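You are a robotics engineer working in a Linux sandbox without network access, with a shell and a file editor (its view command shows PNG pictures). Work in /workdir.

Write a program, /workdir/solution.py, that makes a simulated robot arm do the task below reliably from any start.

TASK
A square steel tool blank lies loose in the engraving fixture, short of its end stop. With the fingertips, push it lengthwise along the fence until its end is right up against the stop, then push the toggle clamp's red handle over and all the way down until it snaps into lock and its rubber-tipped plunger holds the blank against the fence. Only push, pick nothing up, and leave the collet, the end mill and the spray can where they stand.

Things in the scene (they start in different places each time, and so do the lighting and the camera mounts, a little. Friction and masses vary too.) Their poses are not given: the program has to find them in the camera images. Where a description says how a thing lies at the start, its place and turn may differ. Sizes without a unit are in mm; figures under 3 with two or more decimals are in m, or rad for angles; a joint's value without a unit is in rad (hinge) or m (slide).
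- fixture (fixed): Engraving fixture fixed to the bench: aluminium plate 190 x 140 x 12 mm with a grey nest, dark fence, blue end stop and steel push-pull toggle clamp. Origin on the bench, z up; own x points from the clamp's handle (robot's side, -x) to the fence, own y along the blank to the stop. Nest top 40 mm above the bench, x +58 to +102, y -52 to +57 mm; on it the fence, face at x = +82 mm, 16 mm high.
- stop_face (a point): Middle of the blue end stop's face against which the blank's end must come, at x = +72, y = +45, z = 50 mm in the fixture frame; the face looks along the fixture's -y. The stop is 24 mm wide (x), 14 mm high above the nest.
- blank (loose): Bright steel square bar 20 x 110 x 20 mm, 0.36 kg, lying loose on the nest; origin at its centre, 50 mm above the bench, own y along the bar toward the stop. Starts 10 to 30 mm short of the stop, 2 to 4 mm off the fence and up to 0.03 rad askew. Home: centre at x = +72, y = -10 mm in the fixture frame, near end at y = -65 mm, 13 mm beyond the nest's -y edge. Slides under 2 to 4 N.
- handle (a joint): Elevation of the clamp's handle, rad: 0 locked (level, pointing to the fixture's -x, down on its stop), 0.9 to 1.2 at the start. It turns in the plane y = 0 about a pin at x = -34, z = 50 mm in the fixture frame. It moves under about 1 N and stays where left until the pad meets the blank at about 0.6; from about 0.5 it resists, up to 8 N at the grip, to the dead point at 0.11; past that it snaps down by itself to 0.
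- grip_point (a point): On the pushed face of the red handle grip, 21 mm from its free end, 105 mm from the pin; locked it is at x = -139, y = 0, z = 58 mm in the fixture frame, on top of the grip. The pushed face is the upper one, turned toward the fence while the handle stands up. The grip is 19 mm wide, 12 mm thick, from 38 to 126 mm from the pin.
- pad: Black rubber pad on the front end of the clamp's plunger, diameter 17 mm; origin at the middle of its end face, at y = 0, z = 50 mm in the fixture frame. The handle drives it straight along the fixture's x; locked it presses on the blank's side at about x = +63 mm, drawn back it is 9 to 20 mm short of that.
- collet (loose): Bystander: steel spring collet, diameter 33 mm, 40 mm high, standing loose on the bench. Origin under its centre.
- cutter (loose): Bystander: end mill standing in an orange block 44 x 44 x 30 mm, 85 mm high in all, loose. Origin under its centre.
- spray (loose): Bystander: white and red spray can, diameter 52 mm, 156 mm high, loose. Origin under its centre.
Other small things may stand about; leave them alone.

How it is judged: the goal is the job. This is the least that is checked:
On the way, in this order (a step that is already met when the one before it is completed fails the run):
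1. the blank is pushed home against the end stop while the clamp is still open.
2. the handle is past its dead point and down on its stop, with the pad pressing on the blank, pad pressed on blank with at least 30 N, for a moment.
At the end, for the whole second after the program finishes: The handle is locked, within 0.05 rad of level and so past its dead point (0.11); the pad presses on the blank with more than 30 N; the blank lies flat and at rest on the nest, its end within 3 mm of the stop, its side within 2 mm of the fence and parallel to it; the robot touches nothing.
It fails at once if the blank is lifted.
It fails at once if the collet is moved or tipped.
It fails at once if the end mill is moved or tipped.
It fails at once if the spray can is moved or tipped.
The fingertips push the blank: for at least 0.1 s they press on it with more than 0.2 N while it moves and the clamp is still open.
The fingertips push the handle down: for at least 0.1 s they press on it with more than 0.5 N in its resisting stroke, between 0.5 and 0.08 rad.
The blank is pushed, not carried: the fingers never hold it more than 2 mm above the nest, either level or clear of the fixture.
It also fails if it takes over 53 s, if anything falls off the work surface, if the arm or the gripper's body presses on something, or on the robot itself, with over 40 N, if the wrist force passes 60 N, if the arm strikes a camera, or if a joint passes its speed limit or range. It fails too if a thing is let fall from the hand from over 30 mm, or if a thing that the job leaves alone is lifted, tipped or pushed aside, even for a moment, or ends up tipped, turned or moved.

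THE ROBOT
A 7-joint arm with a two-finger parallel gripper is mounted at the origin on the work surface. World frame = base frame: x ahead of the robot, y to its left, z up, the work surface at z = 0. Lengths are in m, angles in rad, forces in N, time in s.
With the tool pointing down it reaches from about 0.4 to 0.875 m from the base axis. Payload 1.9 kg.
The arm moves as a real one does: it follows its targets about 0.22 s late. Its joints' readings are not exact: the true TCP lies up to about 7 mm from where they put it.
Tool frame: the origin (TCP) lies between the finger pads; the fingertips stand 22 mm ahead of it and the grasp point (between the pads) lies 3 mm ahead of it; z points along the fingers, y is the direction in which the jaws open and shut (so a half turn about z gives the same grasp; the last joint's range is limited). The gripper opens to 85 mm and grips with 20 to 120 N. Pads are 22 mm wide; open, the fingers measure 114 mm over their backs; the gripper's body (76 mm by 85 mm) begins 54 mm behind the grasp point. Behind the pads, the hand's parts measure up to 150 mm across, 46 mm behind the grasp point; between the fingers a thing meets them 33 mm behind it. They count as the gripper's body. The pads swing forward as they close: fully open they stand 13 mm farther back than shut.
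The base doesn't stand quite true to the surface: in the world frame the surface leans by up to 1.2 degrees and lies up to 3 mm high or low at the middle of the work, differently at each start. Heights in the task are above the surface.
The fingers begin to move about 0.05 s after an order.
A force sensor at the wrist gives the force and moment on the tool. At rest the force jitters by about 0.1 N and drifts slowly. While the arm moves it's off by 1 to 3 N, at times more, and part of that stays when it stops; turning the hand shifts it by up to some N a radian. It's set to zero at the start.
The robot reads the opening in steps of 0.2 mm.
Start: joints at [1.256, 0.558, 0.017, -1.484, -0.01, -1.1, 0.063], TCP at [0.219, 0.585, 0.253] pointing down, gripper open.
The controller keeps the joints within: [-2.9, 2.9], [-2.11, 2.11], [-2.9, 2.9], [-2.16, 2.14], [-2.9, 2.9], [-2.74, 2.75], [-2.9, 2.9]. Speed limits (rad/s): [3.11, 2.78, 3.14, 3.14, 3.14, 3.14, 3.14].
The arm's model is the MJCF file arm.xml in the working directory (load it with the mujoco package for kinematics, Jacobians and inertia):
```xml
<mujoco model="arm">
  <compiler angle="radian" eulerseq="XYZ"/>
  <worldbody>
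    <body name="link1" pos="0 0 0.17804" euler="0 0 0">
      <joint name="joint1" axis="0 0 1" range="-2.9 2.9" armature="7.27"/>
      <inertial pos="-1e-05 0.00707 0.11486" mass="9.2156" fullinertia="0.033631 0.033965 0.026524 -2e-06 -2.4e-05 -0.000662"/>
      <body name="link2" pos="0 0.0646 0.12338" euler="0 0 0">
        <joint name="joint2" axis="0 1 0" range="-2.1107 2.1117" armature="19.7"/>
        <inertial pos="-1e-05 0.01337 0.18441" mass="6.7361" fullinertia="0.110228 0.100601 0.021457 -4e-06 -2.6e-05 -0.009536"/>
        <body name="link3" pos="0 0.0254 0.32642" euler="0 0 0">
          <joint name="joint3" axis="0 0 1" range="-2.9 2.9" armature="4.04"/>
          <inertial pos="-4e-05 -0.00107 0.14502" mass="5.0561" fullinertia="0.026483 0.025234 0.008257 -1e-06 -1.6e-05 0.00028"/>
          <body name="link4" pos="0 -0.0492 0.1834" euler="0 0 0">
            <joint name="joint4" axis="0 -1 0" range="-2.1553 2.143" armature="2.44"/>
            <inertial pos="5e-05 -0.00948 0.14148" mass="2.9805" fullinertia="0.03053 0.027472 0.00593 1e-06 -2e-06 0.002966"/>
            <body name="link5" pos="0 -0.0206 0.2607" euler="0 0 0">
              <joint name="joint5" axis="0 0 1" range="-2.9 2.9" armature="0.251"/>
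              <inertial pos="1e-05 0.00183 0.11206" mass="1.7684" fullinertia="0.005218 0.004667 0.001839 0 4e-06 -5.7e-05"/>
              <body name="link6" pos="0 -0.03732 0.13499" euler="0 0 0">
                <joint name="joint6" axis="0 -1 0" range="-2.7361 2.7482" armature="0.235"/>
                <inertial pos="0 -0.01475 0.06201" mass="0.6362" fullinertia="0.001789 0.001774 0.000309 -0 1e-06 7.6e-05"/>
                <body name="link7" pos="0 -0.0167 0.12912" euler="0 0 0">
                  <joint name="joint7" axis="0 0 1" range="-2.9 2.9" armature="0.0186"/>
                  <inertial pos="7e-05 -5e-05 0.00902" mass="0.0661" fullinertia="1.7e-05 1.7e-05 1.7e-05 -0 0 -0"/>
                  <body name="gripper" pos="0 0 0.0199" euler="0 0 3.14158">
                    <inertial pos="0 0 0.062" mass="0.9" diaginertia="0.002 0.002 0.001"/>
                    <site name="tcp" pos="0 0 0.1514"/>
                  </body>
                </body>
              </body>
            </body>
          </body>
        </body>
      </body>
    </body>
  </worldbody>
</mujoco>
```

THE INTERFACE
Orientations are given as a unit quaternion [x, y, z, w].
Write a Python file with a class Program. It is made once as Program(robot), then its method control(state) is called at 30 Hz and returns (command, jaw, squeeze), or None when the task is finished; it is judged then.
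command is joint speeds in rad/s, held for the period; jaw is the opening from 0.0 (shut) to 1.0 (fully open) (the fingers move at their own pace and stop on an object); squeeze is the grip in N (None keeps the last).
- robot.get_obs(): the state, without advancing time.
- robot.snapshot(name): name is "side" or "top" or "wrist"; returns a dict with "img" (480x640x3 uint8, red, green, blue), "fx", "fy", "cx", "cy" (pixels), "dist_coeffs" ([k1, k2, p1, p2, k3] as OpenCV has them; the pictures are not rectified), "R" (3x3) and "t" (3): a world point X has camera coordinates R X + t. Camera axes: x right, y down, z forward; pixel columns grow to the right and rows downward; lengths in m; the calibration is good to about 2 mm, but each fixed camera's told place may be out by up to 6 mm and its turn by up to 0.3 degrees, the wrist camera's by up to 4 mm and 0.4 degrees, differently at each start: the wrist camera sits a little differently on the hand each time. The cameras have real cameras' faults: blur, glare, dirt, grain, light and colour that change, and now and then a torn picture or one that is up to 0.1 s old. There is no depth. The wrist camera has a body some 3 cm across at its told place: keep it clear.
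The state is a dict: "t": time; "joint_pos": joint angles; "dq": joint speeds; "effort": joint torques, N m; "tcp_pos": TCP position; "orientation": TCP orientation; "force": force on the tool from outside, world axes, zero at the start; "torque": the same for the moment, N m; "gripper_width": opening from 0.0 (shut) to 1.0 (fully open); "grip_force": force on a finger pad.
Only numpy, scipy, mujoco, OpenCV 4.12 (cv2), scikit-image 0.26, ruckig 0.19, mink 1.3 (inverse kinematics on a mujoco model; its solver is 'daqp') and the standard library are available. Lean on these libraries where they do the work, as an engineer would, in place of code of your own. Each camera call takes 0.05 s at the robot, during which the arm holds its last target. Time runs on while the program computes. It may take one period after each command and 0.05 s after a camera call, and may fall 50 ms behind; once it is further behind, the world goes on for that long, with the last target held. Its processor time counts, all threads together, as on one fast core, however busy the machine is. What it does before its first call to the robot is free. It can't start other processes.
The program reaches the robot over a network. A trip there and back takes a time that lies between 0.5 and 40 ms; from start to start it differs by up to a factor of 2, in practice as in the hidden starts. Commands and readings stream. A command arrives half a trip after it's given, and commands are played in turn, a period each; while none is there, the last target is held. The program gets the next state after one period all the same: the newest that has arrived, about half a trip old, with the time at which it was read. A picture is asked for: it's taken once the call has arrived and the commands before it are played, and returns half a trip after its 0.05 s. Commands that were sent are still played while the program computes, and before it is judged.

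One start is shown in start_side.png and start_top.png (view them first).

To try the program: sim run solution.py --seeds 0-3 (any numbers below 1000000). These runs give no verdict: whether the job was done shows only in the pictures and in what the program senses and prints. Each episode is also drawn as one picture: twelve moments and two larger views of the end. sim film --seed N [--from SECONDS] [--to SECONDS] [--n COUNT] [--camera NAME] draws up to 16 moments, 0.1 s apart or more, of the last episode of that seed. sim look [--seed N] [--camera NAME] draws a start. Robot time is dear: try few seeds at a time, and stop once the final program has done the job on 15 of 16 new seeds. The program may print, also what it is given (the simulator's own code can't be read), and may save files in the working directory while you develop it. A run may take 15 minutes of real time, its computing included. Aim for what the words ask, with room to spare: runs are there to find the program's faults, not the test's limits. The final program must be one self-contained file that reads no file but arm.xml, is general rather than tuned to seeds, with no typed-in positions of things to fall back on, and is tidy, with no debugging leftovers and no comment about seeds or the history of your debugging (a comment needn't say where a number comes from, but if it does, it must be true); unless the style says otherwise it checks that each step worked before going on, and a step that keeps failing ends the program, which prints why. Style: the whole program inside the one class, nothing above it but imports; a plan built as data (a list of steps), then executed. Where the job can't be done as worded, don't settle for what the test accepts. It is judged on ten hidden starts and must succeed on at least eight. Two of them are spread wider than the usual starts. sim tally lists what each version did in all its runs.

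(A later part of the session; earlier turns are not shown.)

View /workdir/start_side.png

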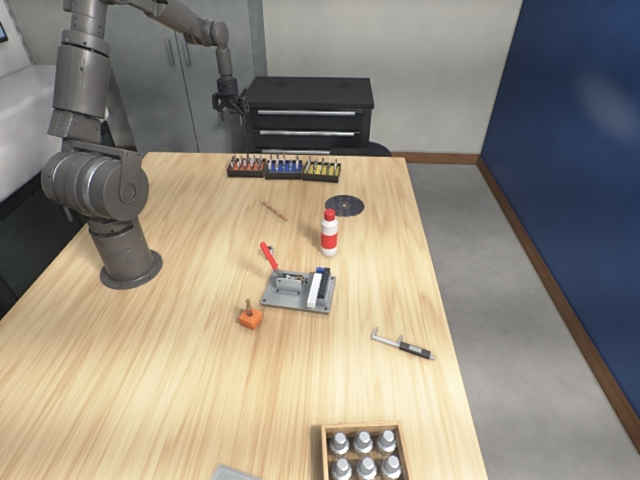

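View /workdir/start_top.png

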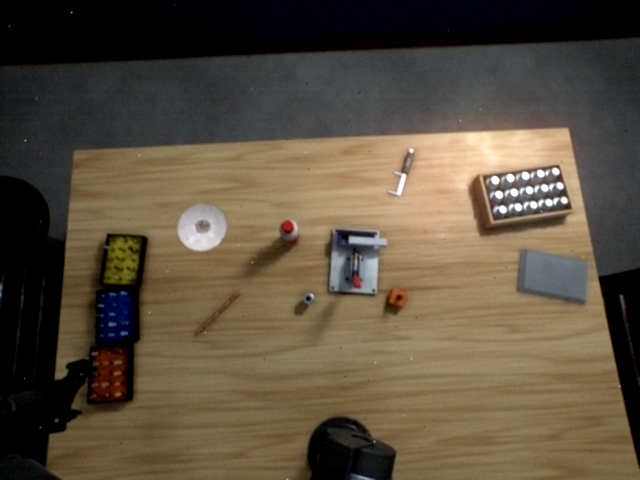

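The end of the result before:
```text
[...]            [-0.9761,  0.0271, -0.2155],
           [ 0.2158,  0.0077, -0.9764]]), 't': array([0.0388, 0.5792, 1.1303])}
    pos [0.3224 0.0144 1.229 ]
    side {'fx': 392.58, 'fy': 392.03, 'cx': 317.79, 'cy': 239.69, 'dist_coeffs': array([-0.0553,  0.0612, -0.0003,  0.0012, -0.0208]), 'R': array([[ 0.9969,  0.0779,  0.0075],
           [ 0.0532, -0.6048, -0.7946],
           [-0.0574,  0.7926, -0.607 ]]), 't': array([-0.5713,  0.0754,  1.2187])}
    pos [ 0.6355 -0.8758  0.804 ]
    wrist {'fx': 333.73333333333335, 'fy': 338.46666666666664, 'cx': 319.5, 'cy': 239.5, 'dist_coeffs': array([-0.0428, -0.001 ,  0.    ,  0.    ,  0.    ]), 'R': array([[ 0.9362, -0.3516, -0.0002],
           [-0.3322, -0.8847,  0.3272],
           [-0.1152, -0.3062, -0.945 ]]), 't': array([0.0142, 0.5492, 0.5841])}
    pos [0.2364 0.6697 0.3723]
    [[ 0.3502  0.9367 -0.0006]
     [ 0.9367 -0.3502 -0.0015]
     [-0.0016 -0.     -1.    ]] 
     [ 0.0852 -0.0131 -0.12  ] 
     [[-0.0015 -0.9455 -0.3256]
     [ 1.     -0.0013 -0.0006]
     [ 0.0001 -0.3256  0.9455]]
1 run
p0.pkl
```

```bash
cd /workdir; cat > dev/probe1.py <<'E'
import numpy as np, pickle, mujoco, mink, time, os
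from ruckig import Ruckig, InputParameter, Trajectory, Synchronization
class Program:
    DT=1/30
    def __init__(s, robot):
        s.r=robot
        s.model=mujoco.MjModel.from_xml_path('arm.xml')
        s.cfg=mink.Configuration(s.model)
        s.task=mink.FrameTask('tcp','site',1.0,1.0)
        s.post=mink.PostureTask(s.model,cost=[0,0,.02,0,.02,0,0])
        s.post.set_target(np.zeros(7))
        s.lim=[mink.ConfigurationLimit(s.model)]
        s.g=None; s.D={'pics':[],'log':[]}; s.jaw=0.
    def ik(s,p):
        c,n=np.cos(p[3]),np.sin(p[3])
        R=np.array([[c,n,0],[n,-c,0],[0,0,-1.]])
        s.task.set_target(mink.SE3.from_rotation_and_translation(mink.SO3.from_matrix(R),p[:3]))
        q0=s.cfg.q.copy()
        for _ in range(2):
            s.cfg.integrate_inplace(mink.solve_ik(s.cfg,[s.task,s.post],s.DT,'daqp',1e-6,limits=s.lim),s.DT)
        s.p=np.array(p)
        return (s.cfg.q-q0)/s.DT
    def move(s,g):
        i=InputParameter(4);i.current_position=list(s.p);i.target_position=list(g)
        i.max_velocity=[.35]*3+[1.5];i.max_acceleration=[.8]*3+[3];i.max_jerk=[4]*3+[15];i.synchronization=Synchronization.Phase
        tr=Trajectory(4);Ruckig(4).calculate(i,tr)
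        for t in np.arange(s.DT,tr.duration+s.DT,s.DT):
            yield s.ik(np.array(tr.at_time(min(t,tr.duration))[0]))
        for _ in range(18): yield np.zeros(7)
    def snap(s,n):
        c=s.r.snapshot(n);c['name']=n;c['st']=s.st;s.D['pics'].append(c)
    def run(s):
        s.cfg.update(s.st['joint_pos'])
        T=s.cfg.get_transform_frame_to_world('tcp','site').as_matrix()
        s.p=np.r_[T[:3,3],np.arctan2(T[1,0],T[0,0])]
        for n in ['top','side','wrist']: s.snap(n)
        for g in [(.62,0,.26,0),(.62,0,.25,-1.57),(.62,-.0,.25,1.2)]:
            yield from s.move(g)
            s.snap('wrist')
            yield np.zeros(7)
        s.snap('side')
        pickle.dump(s.D,open('data/v%d.pkl'%len([f for f in os.listdir('data') if f[0]=='v']) ,'wb')) if False else pickle.dump(s.D,open('data/v_%08x.pkl'%(int(s.D['pics'][0]['img'].sum())),'wb'))
        print('%08x'%int(s.D['pics'][0]['img'].sum()))
    def control(s, st):
        s.st=st
        if s.g is None: s.g=s.run()
        v=next(s.g,None)
        if v is None: return None
        s.D['log'].append((st,s.cfg.q.copy(),s.p.copy()))
        return v,s.jaw,40
E
sim run dev/probe1.py --seeds 0-2; ls data
```

```text
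seed 0: ran (10.22 s)
  peaks (forces smoothed over 0.04 s; joint_speed as a share of its limit): {'wrist_N': 1.25, 'joint_speed': 0.46}
  printed:
    0509fe47
seed 1: ran (10.22 s)
  peaks (forces smoothed over 0.04 s; joint_speed as a share of its limit): {'wrist_N': 1.25, 'joint_speed': 0.46}
  printed:
    06175384
seed 2: ran (10.22 s)
  peaks (forces smoothed over 0.04 s; joint_speed as a share of its limit): {'wrist_N': 1.25, 'joint_speed': 0.46}
  printed:
    033e35a5
seed 0 drawn, picture: /workdir/pics/film_4_0.png
seed 1 drawn, picture: /workdir/pics/film_4_1.png
seed 2 drawn, picture: /workdir/pics/film_4_2.png
3 run
p0.pkl
v_033e35a5.pkl
v_0509fe47.pkl
v_06175384.pkl
```

```bash
cd /workdir; mv data/v_0509fe47.pkl data/v0.pkl; mv data/v_06175384.pkl data/v1.pkl; mv data/v_033e35a5.pkl data/v2.pkl; python -c "
import cv2,numpy as np,pickle
np.set_printoptions(precision=4,suppress=True,linewidth=150)
rows=[]
for k in range(3):
  D=pickle.load(open(f'data/v{k}.pkl','rb'))
  rows.append(np.hstack([c['img'][...,::-1] for c in D['pics'][3:6]]))
  for st,q,p in D['log'][::8] if k==0 else []: print(round(st['t'],2),p[:3],(st['tcp_pos']-p[:3])*1000,st['force'],st['gripper_width'])
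cv2.imwrite('a.png',np.vstack(rows))
"
```

View /workdir/a.png

View /workdir/pics/film_4_0.png

```text
0.0 [0.2187 0.5851 0.2524] [-0.0169  0.0247 -0.0003] [0. 0. 0.] 0.9992622950819672
0.42 [0.2306 0.5678 0.2526] [-9.7506 15.5531  0.2288] [-0.6746  0.0491 -0.0212] 0.6629156908665105
0.68 [0.2784 0.4982 0.2535] [-43.7699  63.4037  -0.7527] [-1.892   0.9908  0.0873] 0.17403981264637
0.95 [0.3422 0.4051 0.2547] [-55.7958  85.6149   0.8654] [-0.7094 -0.647  -0.8304] 0.0
1.22 [0.4062 0.3117 0.2559] [-55.9767  88.3701   1.5051] [ 1.1884  0.5174 -0.9104] 0.0
1.48 [0.4702 0.2184 0.2572] [-55.732   88.7719   1.4916] [0.7252 0.4434 0.7181] 0.0
1.75 [0.5342 0.1251 0.2584] [-59.3785  87.0534   1.0786] [ 0.114   0.6163 -0.2966] 0.0
2.02 [0.5928 0.0396 0.2595] [-54.0745  80.4476   1.5044] [ 0.703  -0.6355  0.2504] 0.0
2.28 [0.6187 0.0019 0.26  ] [-26.7452  39.0312   1.2041] [ 1.6435 -0.2419  0.4158] 0.0
2.55 [ 0.62 -0.    0.26] [-4.6082  6.2497  1.3317] [ 0.6928 -0.8732 -0.0994] 0.0
2.82 [ 0.62 -0.    0.26] [-0.4362  1.6526  1.376 ] [ 0.6365 -0.5301 -0.1201] 0.0
3.08 [ 0.62 -0.    0.26] [0.1587 0.6379 1.0434] [ 0.6719 -0.398  -0.0779] 0.0
3.4 [ 0.62   -0.      0.2597] [0.2696 0.2845 1.1954] [ 0.4526 -0.5498  0.047 ] 0.0
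3.67 [ 0.62   -0.      0.2582] [ 0.1783 -0.2582  2.4887] [ 0.3366 -0.5754 -0.1972] 0.0
3.93 [ 0.62   -0.      0.2557] [ 0.0944 -0.4713  4.0948] [ 0.0488 -0.3742 -0.6567] 0.0
4.2 [ 0.62   -0.      0.2532] [ 1.0466 -0.4204  5.2999] [ 0.9127 -1.5596  0.6034] 0.0
4.47 [ 0.62  -0.     0.251] [ 2.5714 -0.338   6.0819] [ 0.1191 -0.5107 -0.6847] 0.0
4.73 [ 0.62   -0.      0.2501] [ 3.7569 -0.274   5.8634] [ 0.3524 -1.6562  0.431 ] 0.0
5.0 [0.62 0.   0.25] [ 4.2378 -0.2512  5.2534] [ 0.2822 -1.4874  0.4308] 0.0
5.27 [0.62 0.   0.25] [ 1.1153 -0.4198  2.0658] [ 0.1687 -1.6147  0.1257] 0.0
5.53 [0.62 0.   0.25] [ 0.4207 -0.4581  1.3028] [ 0.0425 -1.426  -0.0814] 0.0
5.86 [0.62 0.   0.25] [ 0.2422 -0.4666  1.0929] [ 0.0647 -1.2541  0.0716] 0.0
6.12 [0.62 0.   0.25] [ 0.2189 -0.4701  1.0575] [-0.0262 -1.1422  0.1478] 0.0
6.39 [0.62 0.   0.25] [ 0.2237 -0.4635  1.0615] [ 0.1423 -1.455  -0.0252] 0.0
6.66 [0.62 0.   0.25] [ 0.221  -0.4652  1.0584] [ 1.4299 -1.0464  0.072 ] 0.0
6.92 [0.62 0.   0.25] [ 0.2194 -0.4728  1.0597] [-0.1591 -0.5593  0.7083] 0.0
7.19 [0.62 0.   0.25] [ 0.2222 -0.4653  1.0641] [ 0.5424 -0.3099  0.8392] 0.0
7.46 [0.62 0.   0.25] [ 0.2196 -0.4658  1.0639] [0.2897 0.5373 0.2519] 0.0
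7.72 [0.62 0.   0.25] [ 0.2199 -0.4688  1.0588] [-0.2506  0.3461 -0.3535] 0.0
7.99 [0.62 0.   0.25] [ 0.2179 -0.4677  1.0601] [-0.5737 -0.4194 -0.0539] 0.0
8.26 [0.62 0.   0.25] [ 0.2193 -0.4712  1.0574] [ 0.3765 -0.1064  0.158 ] 0.0
8.53 [0.62 0.   0.25] [ 0.2178 -0.4684  1.0593] [-0.1278  0.1126  0.0932] 0.0
8.79 [0.62 0.   0.25] [ 0.2209 -0.4669  1.0595] [0.0968 0.0359 0.0729] 0.0
```

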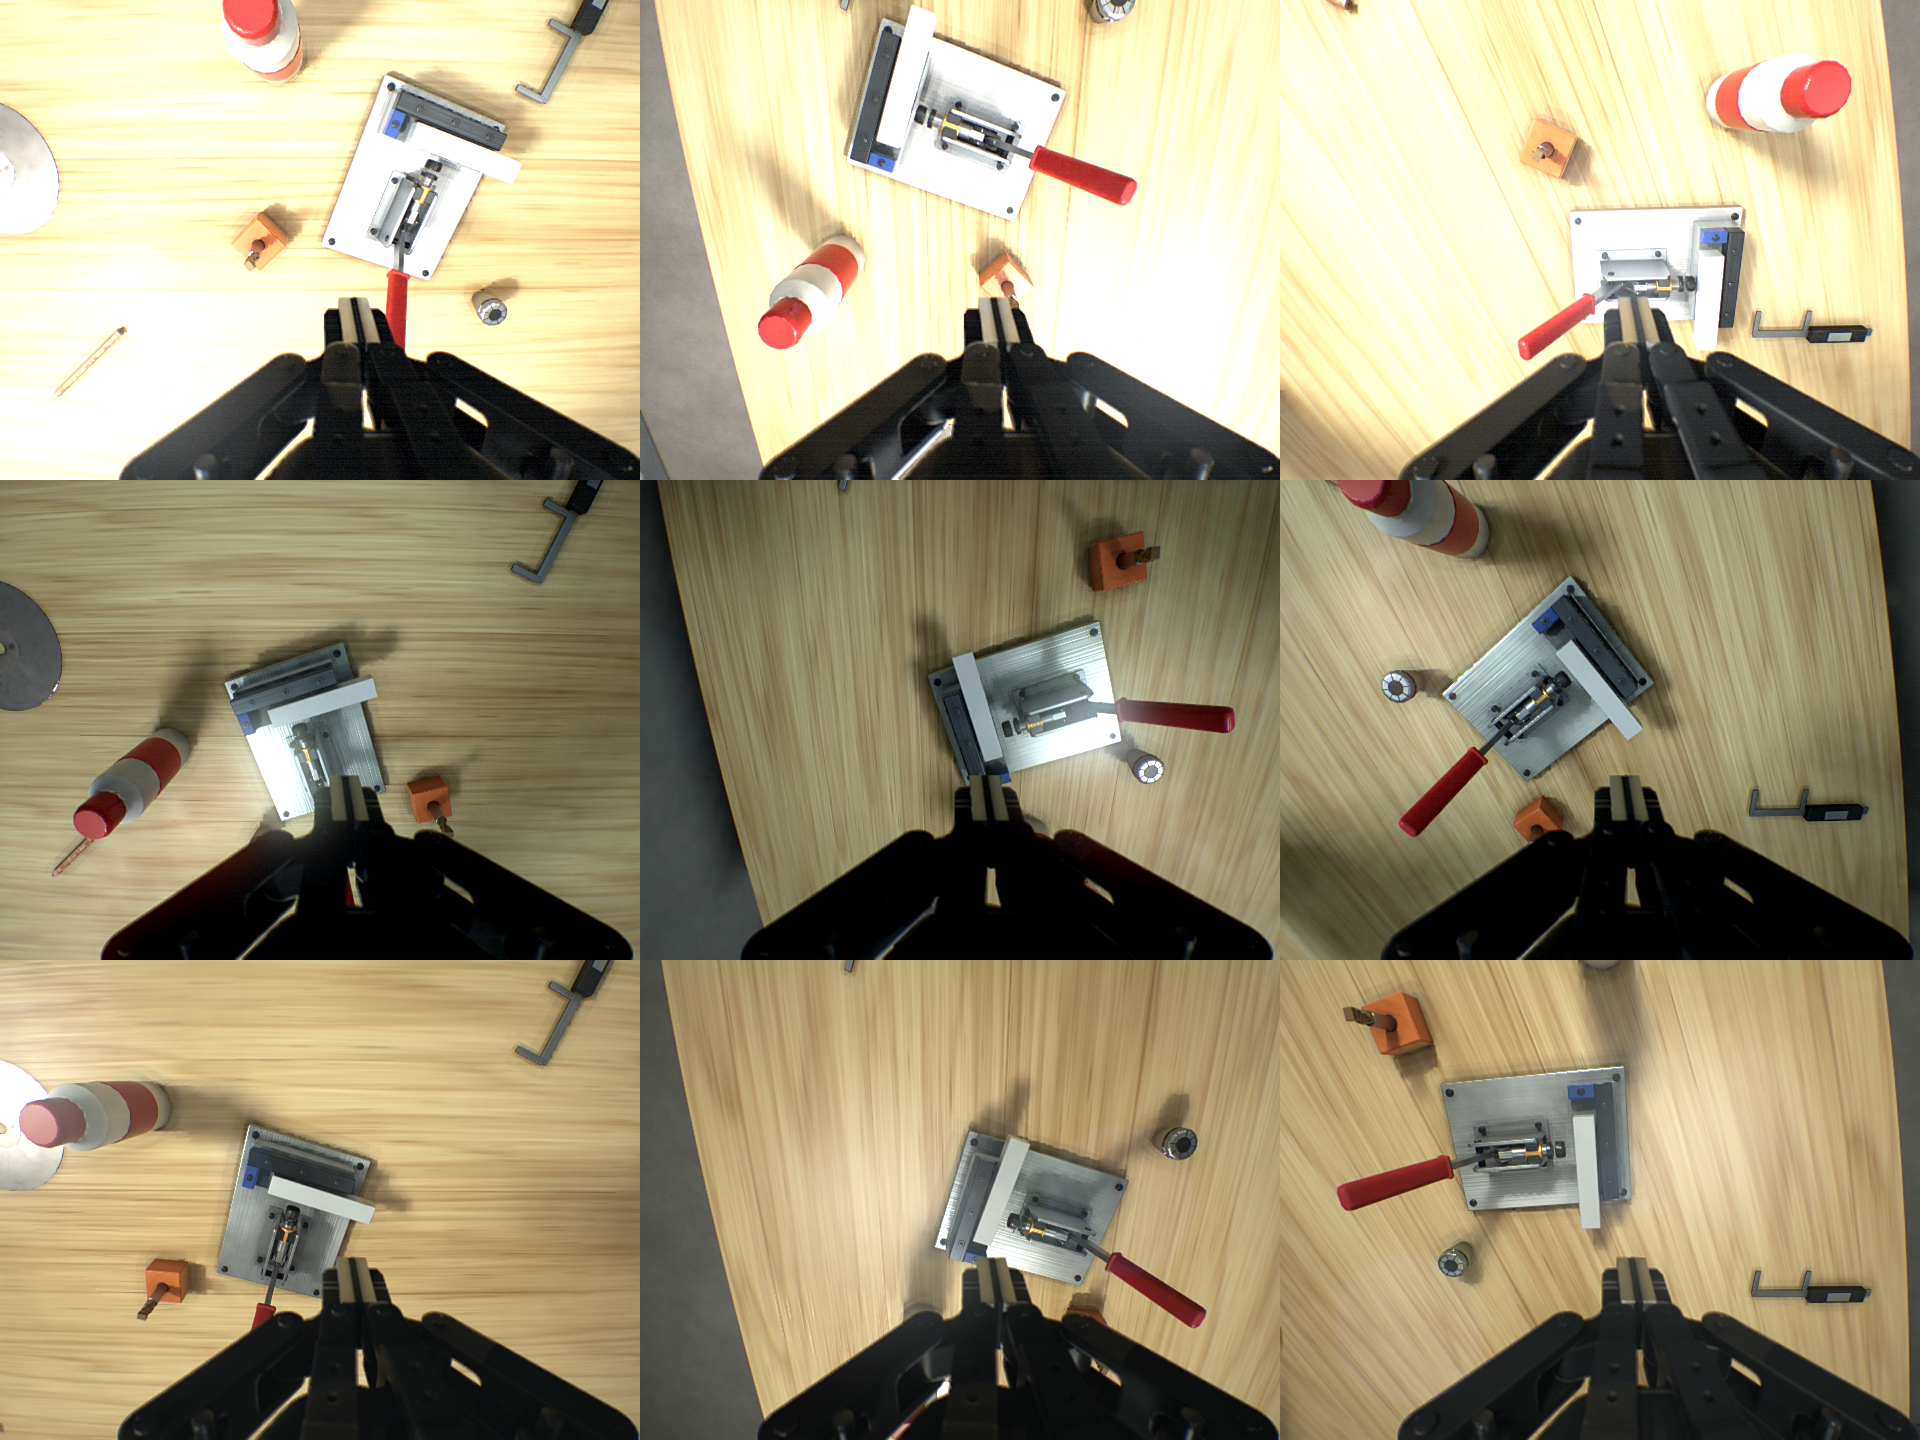

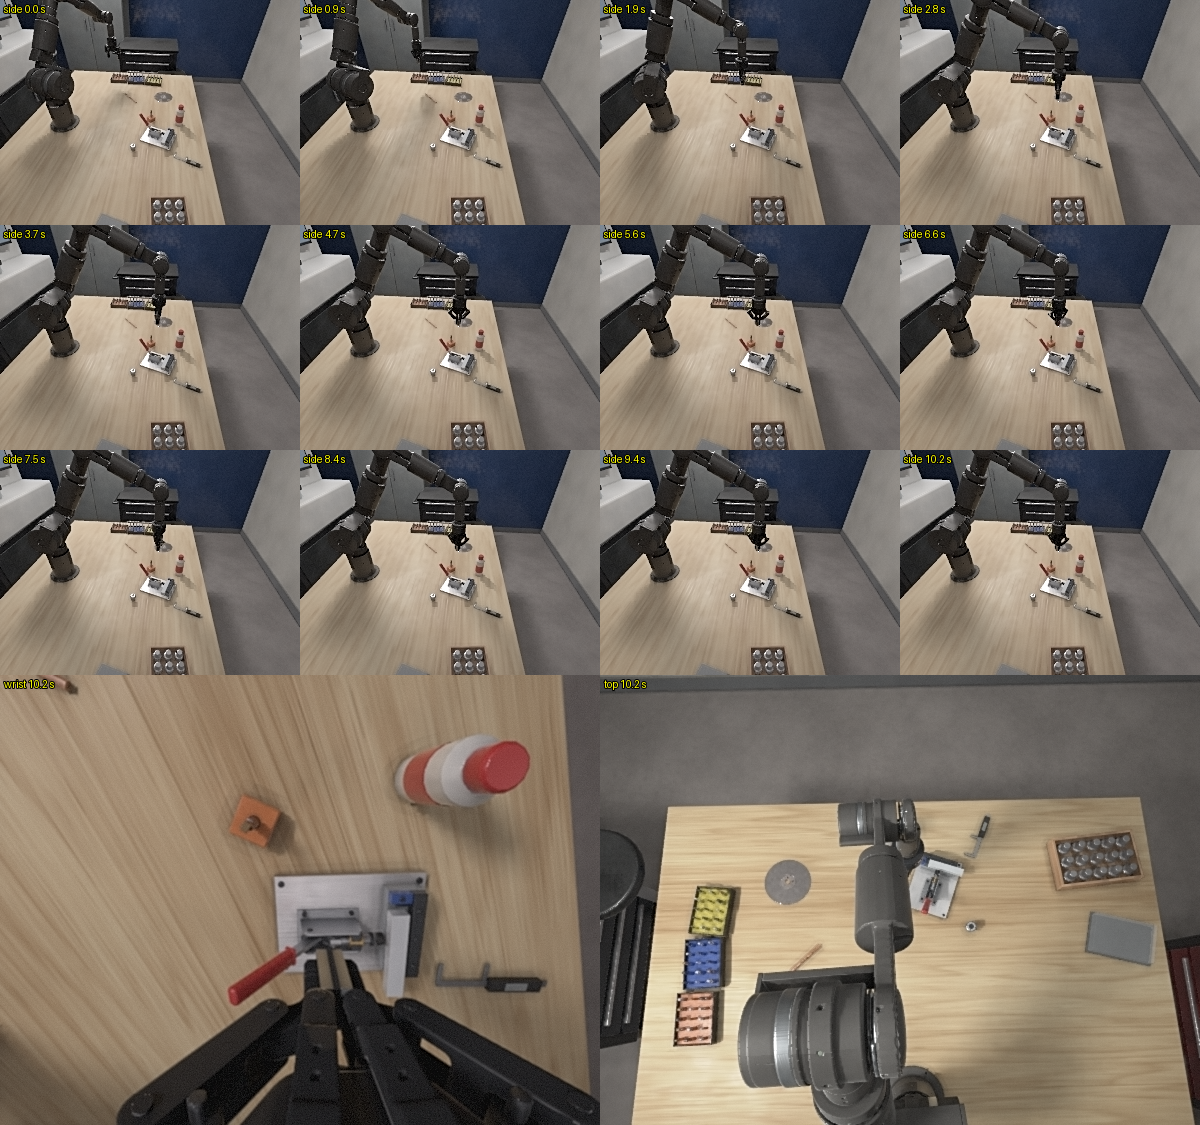

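```bash
cd /workdir; python -c "
import cv2,numpy as np,pickle
np.set_printoptions(precision=2,suppress=True,linewidth=170)
D=pickle.load(open(f'data/v0.pkl','rb'))
for st,q,p in D['log'][70:175:3]: print(round(st['t'],2),(q-D['log'][85][1])*1000,(st['joint_pos']-q)*1000, (st['tcp_pos']-p[:3])*1000)
def crop(k,i,x,y):
  D=pickle.load(open(f'data/v{k}.pkl','rb'));return cv2.resize(D['pics'][i]['img'][y:y+240,x:x+320,::-1],None,fx=3,fy=3,interpolation=cv2.INTER_CUBIC)
cv2.imwrite('a.png',np.vstack([np.hstack([crop(2,5,50,70),crop(2,4,270,140)]),np.hstack([crop(0,4,190,0),crop(1,5,100,80)])]))
"; python -c "import matplotlib; print(matplotlib.__version__)"
```

View /workdir/a.png

```text
2.48 [0. 0. 0. 0. 0. 0. 0.] [ 18.41 -16.74   0.13 -25.61  -1.22  12.05  -4.17] [-7.97 10.58  1.3 ]
2.58 [0. 0. 0. 0. 0. 0. 0.] [  8.54  -8.93   0.14 -11.99  -1.22   6.08  -2.11] [-3.49  4.83  1.32]
2.68 [0. 0. 0. 0. 0. 0. 0.] [ 4.44 -5.35  0.15 -5.65 -1.22  3.04 -1.07] [-1.51  2.42  1.35]
2.78 [0. 0. 0. 0. 0. 0. 0.] [ 2.69 -3.77  0.15 -2.59  0.54  1.56 -0.56] [-0.63  1.86  1.38]
2.88 [0. 0. 0. 0. 0. 0. 0.] [ 1.76 -2.84  0.16 -1.09  0.54  0.84 -0.31] [-0.16  1.31  1.33]
2.98 [0. 0. 0. 0. 0. 0. 0.] [ 1.1  -2.17  0.16 -0.35  0.54  0.47 -0.18] [0.05 0.92 1.18]
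3.08 [0. 0. 0. 0. 0. 0. 0.] [ 0.64 -1.72  0.16  0.04  0.54  0.27 -0.11] [0.16 0.64 1.04]
3.23 [ 0.    0.01 -0.   -0.02  0.    0.03  2.5 ] [ 0.24 -1.41  0.16  0.34  0.54  0.09 -2.55] [0.24 0.39 0.96]
3.33 [ 0.    0.11 -0.   -0.16  0.    0.28 20.  ] [  0.1   -1.42   0.16   0.56   0.54  -0.19 -19.42] [0.26 0.31 1.04]
3.43 [ 0.    0.36 -0.   -0.53  0.    0.9  65.  ] [  0.04  -1.61   0.16   0.95   0.53  -0.82 -58.88] [0.26 0.27 1.29]
3.53 [  0.     0.78  -0.    -1.15   0.     1.93 140.  ] [   0.01   -1.9     0.16    1.56    0.54   -1.85 -114.92] [0.26 0.25 1.7 ]
3.63 [  0.     1.38  -0.    -2.     0.     3.38 245.  ] [  -0.     -2.27   -0.36    2.43    0.54   -3.3  -179.83] [ 0.22 -0.04  2.26]
3.73 [  0.     2.12  -0.    -3.08   0.     5.21 377.5 ] [   0.01   -2.66   -1.13    3.5     0.53   -5.12 -246.35] [ 0.14 -0.47  2.93]
3.83 [  0.     2.96  -0.    -4.28   0.     7.24 525.  ] [   0.01   -2.98   -1.14    4.7     0.54   -7.15 -300.28] [ 0.12 -0.47  3.55]
3.93 [  0.     3.81  -0.    -5.49   0.     9.3  675.  ] [   0.01   -3.16   -1.13    5.91    0.53   -9.21 -332.33] [ 0.09 -0.47  4.09]
4.03 [  0.     4.67  -0.    -6.7    0.    11.37 825.  ] [   0.     -3.24   -1.13    7.11    0.53  -11.29 -348.04] [ 0.05 -0.48  4.56]
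4.13 [  0.     5.53  -0.    -7.9    0.    13.43 975.  ] [   0.     -3.27   -1.13    8.32    0.54  -11.14 -355.14] [ 0.68 -0.44  5.01]
4.23 [   0.      6.39   -0.     -9.1     0.     15.48 1124.62] [   0.01   -3.29   -1.13    9.52    0.54  -11.23 -357.85] [ 1.24 -0.4   5.44]
4.33 [   0.      7.2    -0.    -10.22    0.     17.43 1265.99] [   0.01   -3.25   -1.14   10.64    0.53  -11.13 -350.64] [ 1.81 -0.38  5.81]
4.43 [   0.      7.89   -0.    -11.17    0.     19.06 1384.73] [   0.01   -3.09   -1.13   11.58    0.54  -10.74 -322.28] [ 2.38 -0.34  6.05]
4.53 [   0.      8.41   -0.    -11.87    0.     20.28 1473.73] [   0.01   -2.79   -1.13   12.29    0.54  -10.04 -272.92] [ 2.92 -0.31  6.1 ]
4.63 [   0.      8.75   -0.    -12.34    0.     21.09 1532.73] [   0.01   -2.41   -1.13   12.76    0.54   -9.19 -211.38] [ 3.39 -0.29  6.04]
4.73 [   0.      8.92   -0.    -12.57    0.     21.49 1562.11] [   0.01   -2.     -1.13   12.99    0.54   -8.28 -144.28] [ 3.76 -0.27  5.86]
4.83 [   0.      8.97   -0.    -12.63    0.     21.59 1569.75] [  0.01  -1.64  -1.14  13.05   0.53  -7.41 -82.66] [ 4.03 -0.26  5.66]
4.93 [   0.      8.97   -0.    -12.63    0.     21.6  1570.  ] [  0.    -1.38  -1.13  13.06   0.53  -6.83 -40.28] [ 4.2  -0.25  5.5 ]
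5.03 [   0.      8.97   -0.    -12.63    0.     21.6  1570.  ] [  0.    -1.3   -1.13  10.97   0.54  -4.8  -18.  ] [ 3.8  -0.27  4.72]
5.13 [   0.      8.97   -0.    -12.63    0.     21.6  1570.  ] [ 0.01 -1.31 -1.13  6.43  0.54 -3.13 -7.67] [ 2.12 -0.36  3.12]
5.23 [   0.      8.97   -0.    -12.63    0.     21.6  1570.  ] [ 0.01 -1.31 -1.13  3.96  0.54 -1.96 -3.16] [ 1.28 -0.41  2.25]
5.33 [   0.      8.97   -0.    -12.63    0.     21.6  1570.  ] [ 0.01 -1.31 -1.13  2.59  0.54 -1.24 -1.26] [ 0.84 -0.43  1.77]
5.43 [   0.      8.97   -0.    -12.63    0.     21.6  1570.  ] [ 0.   -1.3  -1.13  1.76  0.54 -0.79 -0.48] [ 0.57 -0.45  1.47]
5.53 [   0.      8.97   -0.    -12.63    0.     21.6  1570.  ] [ 0.01 -1.31 -1.13  1.26  0.53 -0.5  -0.18] [ 0.42 -0.46  1.3 ]
5.69 [  -0.      8.97    0.    -12.63   -0.     21.6  1567.5 ] [ 0.01 -1.31 -1.13  0.85  0.54 -0.24  2.47] [ 0.3  -0.47  1.16]
5.79 [  -0.      8.97    0.    -12.63   -0.     21.6  1550.  ] [ 0.01 -1.31 -1.13  0.71  0.54 -0.16 19.97] [ 0.26 -0.47  1.11]
5.89 [  -0.      8.97    0.    -12.63   -0.     21.6  1505.  ] [ 0.01 -1.31 -1.13  0.63  0.54 -0.1  61.44] [ 0.24 -0.47  1.08]
5.99 [  -0.      8.97    0.    -12.63   -0.     21.6  1430.  ] [  0.01  -1.31  -1.13   0.59   0.54  -0.06 116.62] [ 0.23 -0.47  1.07]
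Traceback (most recent call last):
  File "<string>", line 1, in <module>
    import matplotlib; print(matplotlib.__version__)
    ^^^^^^^^^^^^^^^^^
ModuleNotFoundError: No module named 'matplotlib'
```

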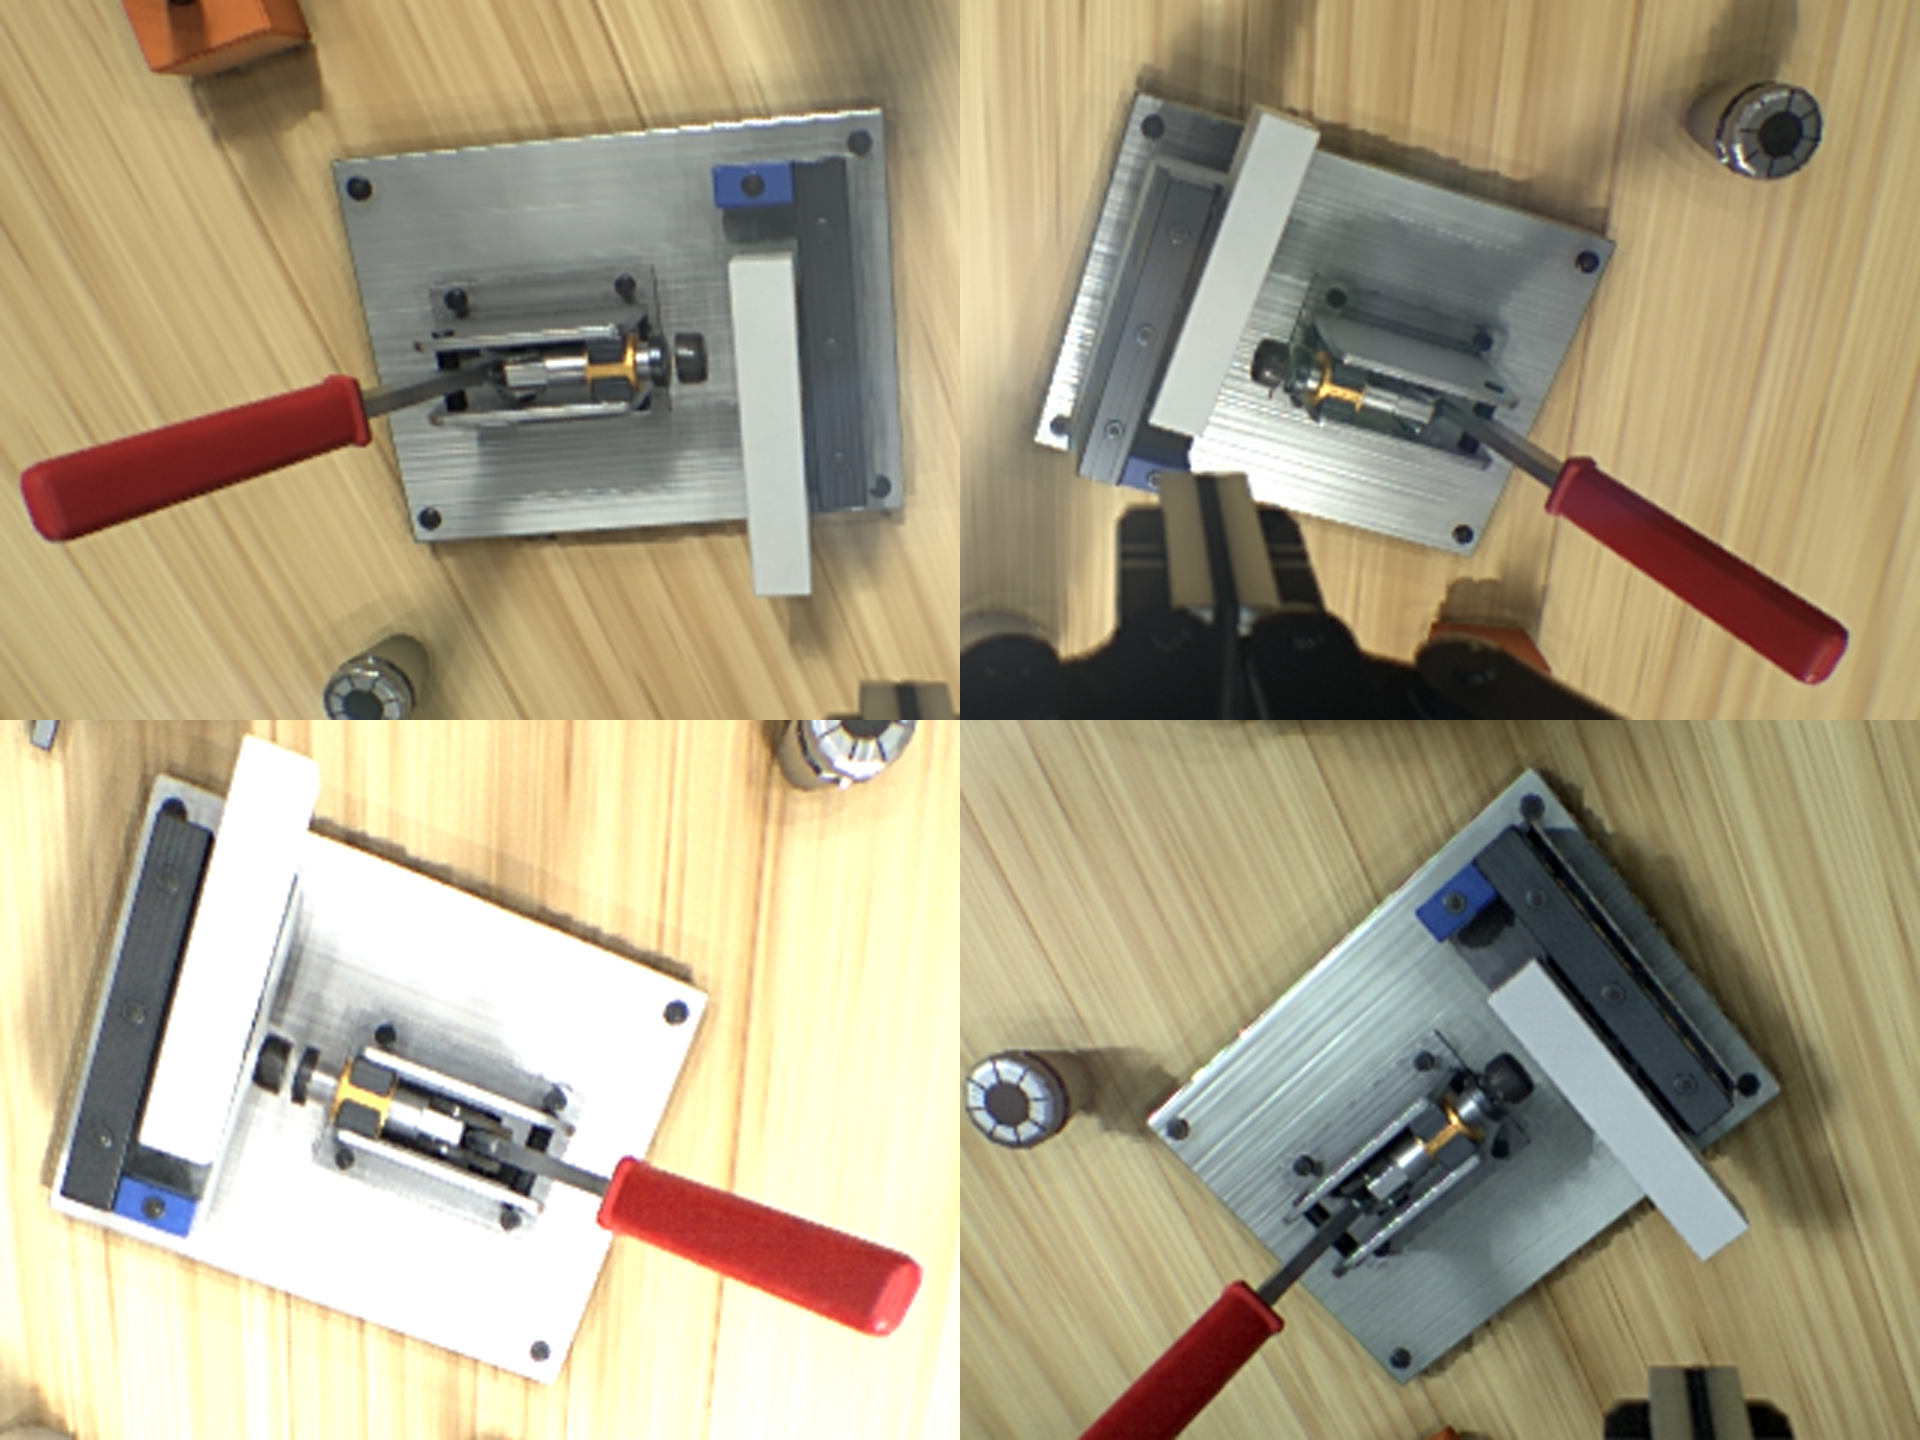

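```bash
cd /workdir; cat > dev/meas.py <<'E'
import cv2,numpy as np,pickle
np.set_printoptions(precision=1,suppress=True,linewidth=170)
def go(k,i,off,plate,sets):
  c=pickle.load(open(f'data/v{k}.pkl','rb'))['pics'][i]
  K=np.array([[c['fx'],0,c['cx']],[0,c['fy'],c['cy']],[0,0,1]]);d=np.array(c['dist_coeffs'])
  px=lambda p:(np.array(p,float)+.5)/3-.5+off
  obj=np.array([[-80,70,12],[110,70,12],[110,-70,12],[-80,-70,12.]])
  _,r,t=cv2.solvePnP(obj,px(plate),K,d,flags=cv2.SOLVEPNP_IPPE);R=cv2.Rodrigues(r)[0];o=-R.T@t.ravel();print('cam',o,'told z',(-c['R'].T@c['t'])[2]*1000)
  for n,z,p in sets:
    u=cv2.undistortPoints(px(p)[:,None],K,d)[:,0];ray=np.c_[u,np.ones(len(u))]@R
    print(n,(o+ray*((z-o[2])/ray[:,2:]))[:,:2].tolist().__repr__() if 0 else (o+ray*((z-o[2])/ray[:,2:]))[:,:2].ravel())
go(2,5,(50,70),[(333,159),(882,108),(902,509),(417,544)],[('screw',14,[(359,188),(859,142),(880,486),(429,518)]),('stop',54,[(714,166),(791,162),(793,204),(716,208)]),('fence',56,[(791,160),(845,157),(866,506),(812,510)]),('blank',60,[(730,257),(792,254),(810,594),(755,595)]),('cs',17,[(456,299),(625,286)])])
f=lambda p:[(x-960,y-720) for x,y in p]
go(1,5,(100,80),f([(1147,1125),(1531,768),(1781,1086),(1404,1384)]),[('screw',14,f([(1177,1128),(1532,804),(1747,1084),(1401,1357)])),('stop',54,f([(1416,910),(1472,860),(1498,893),(1441,942)])),('fence',56,f([(1472,858),(1511,825),(1735,1110),(1697,1143)])),('blank',60,f([(1489,997),(1533,958),(1749,1224),(1705,1260)])),('cs',17,f([(1304,1166),(1424,1061)]))])
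f=lambda p:[(x,y-720) for x,y in p]
go(0,4,(190,0),f([(553,1385),(50,1207),(160,773),(709,994)]),[('screw',14,f([(540,1351),(173,808),(676,1012)])),('stop',54,f([(186,1238),(113,1213),(124,1178),(196,1203)])),('fence',56,f([(112,1212),(65,1195),(161,816),(212,835)])),('blank',60,f([(196,1163),(139,1143),(248,734),(310,757)])),('cs',17,f([(511,1219),(345,1158),(385,1034),(556,1099)]))])
E
python dev/meas.py
for s in $(seq 10 33); do sim look --seed $s --camera top; done | tail -1; python -c "
import cv2,numpy as np
im=[cv2.resize(cv2.imread(f'pics/look_{i}.png')[130:350,210:470],None,fx=1.25,fy=1.25) for i in range(14,38)]
cv2.imwrite('a.png',np.vstack([np.hstack(im[k:k+6]) for k in range(0,24,6)]))"
```

View /workdir/a.png

```text
cam [ 116.8   52.1 -338.6] told z 371.08374881673757
screw [-91.5 -62.6  96.2 -74.8 105.4  45.2 -61.1  59.2]
stop [ 36.  -80.8  67.  -81.8  68.1 -65.2  37.1 -64.1]
fence [ 66.7 -83.3  88.3 -84.1  98.7  52.2  77.4  54.1]
blank [ 42.  -46.2  67.2 -47.1  76.7  87.3  54.4  88.3]
cs [-53.4 -21.5  11.4 -25.5]
cam [ 110.7    4.8 -351.5] told z 371.0771476189505
screw [-105.6   -3.1   33.6 -122.5  114.2  -21.7  -14.1   81.6]
stop [ -23.1  -94.5    0.4 -114.4   11.6 -100.9  -12.2  -81.3]
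fence [  -0.1 -115.8   16.1 -128.8  110.   -14.4   95.    -1. ]
blank [  6.9 -59.8  25.4 -75.7 116.7  31.2  99.1  46.2]
cs [-54.6  10.6  -7.1 -29.4]
cam [  11.6  -38.4 -343. ] told z 371.32535211708426
screw [ 44.6  82.8 -84.5 -89.5  79.2 -34.3]
stop [ -98.4   55.8 -128.1   46.7 -122.4   32.7  -93.6   41.6]
fence [-129.2   46.8 -148.4   40.6 -100.2  -93.   -82.1  -87.2]
blank [ -94.3   27.  -117.2   19.9  -69.2 -118.7  -47.6 -111.9]
cs [ 30.5  35.4 -29.3  16.5 -16.1 -24.5  42.9  -5.7]
picture: /workdir/pics/look_37.png
```

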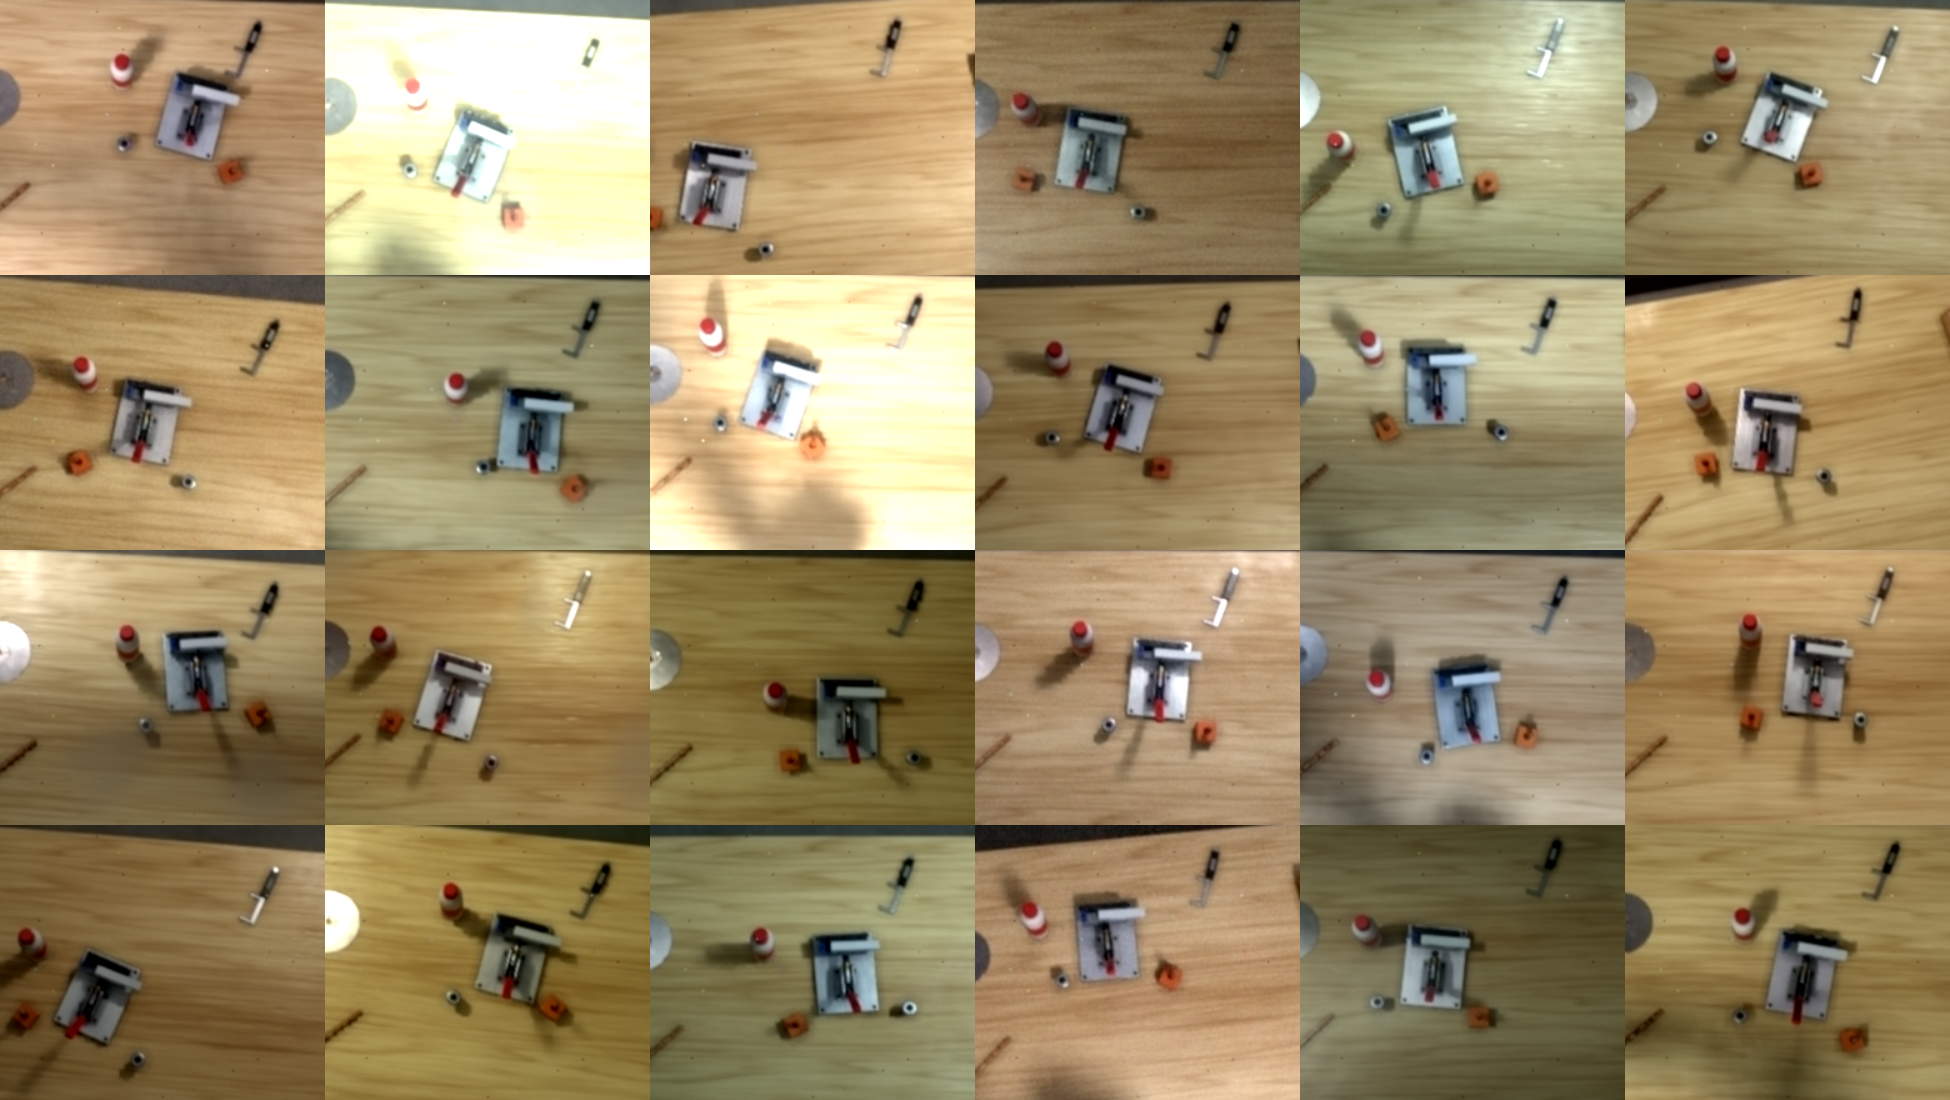

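```bash
cd /workdir; sed -i 's/SOLVEPNP_IPPE/SOLVEPNP_SQPNP/' dev/meas.py; python dev/meas.py
```

```text
cam [ 94.5  57.6 369.1] told z 371.08374881673757
screw [-71.8  60.4 101.6  60.1 101.6 -59.8 -71.6 -60. ]
stop [57.  56.6 80.2 55.9 79.7 43.9 56.3 44.6]
fence [ 80.3  56.4  96.4  56.   95.7 -52.4  77.8 -52.5]
blank [ 59.7  30.5  78.5  29.9  74.9 -80.7  56.3 -79.7]
cs [-43.6  20.5  17.1  20. ]
cam [109.8  33.5 374. ] told z 371.0771476189505
screw [-71.3  61.6 102.8  61.  101.2 -60.9 -71.7 -59.5]
stop [56.2 57.9 79.2 57.6 78.9 45.4 55.7 45.9]
fence [ 79.7  57.9  94.9  57.4  94.  -54.1  77.6 -54.9]
blank [ 57.   24.1  75.1  24.2  74.3 -86.8  55.1 -87.4]
cs [-44.   21.1  16.8  20.9]
cam [ 13.    5.5 368.5] told z 371.32535211708426
screw [-70.5  60.  102.9 -61.8 -70.8 -60.6]
stop [56.  57.5 79.4 57.7 78.9 46.5 56.1 46.4]
fence [ 79.3  57.2  94.2  57.   94.9 -50.8  80.1 -51. ]
blank [ 58.5  34.5  76.1  34.6  77.3 -76.9  59.8 -77.2]
cs [-43.   20.2  17.6  20.3  17.9 -21.1 -42.9 -21.4]
```

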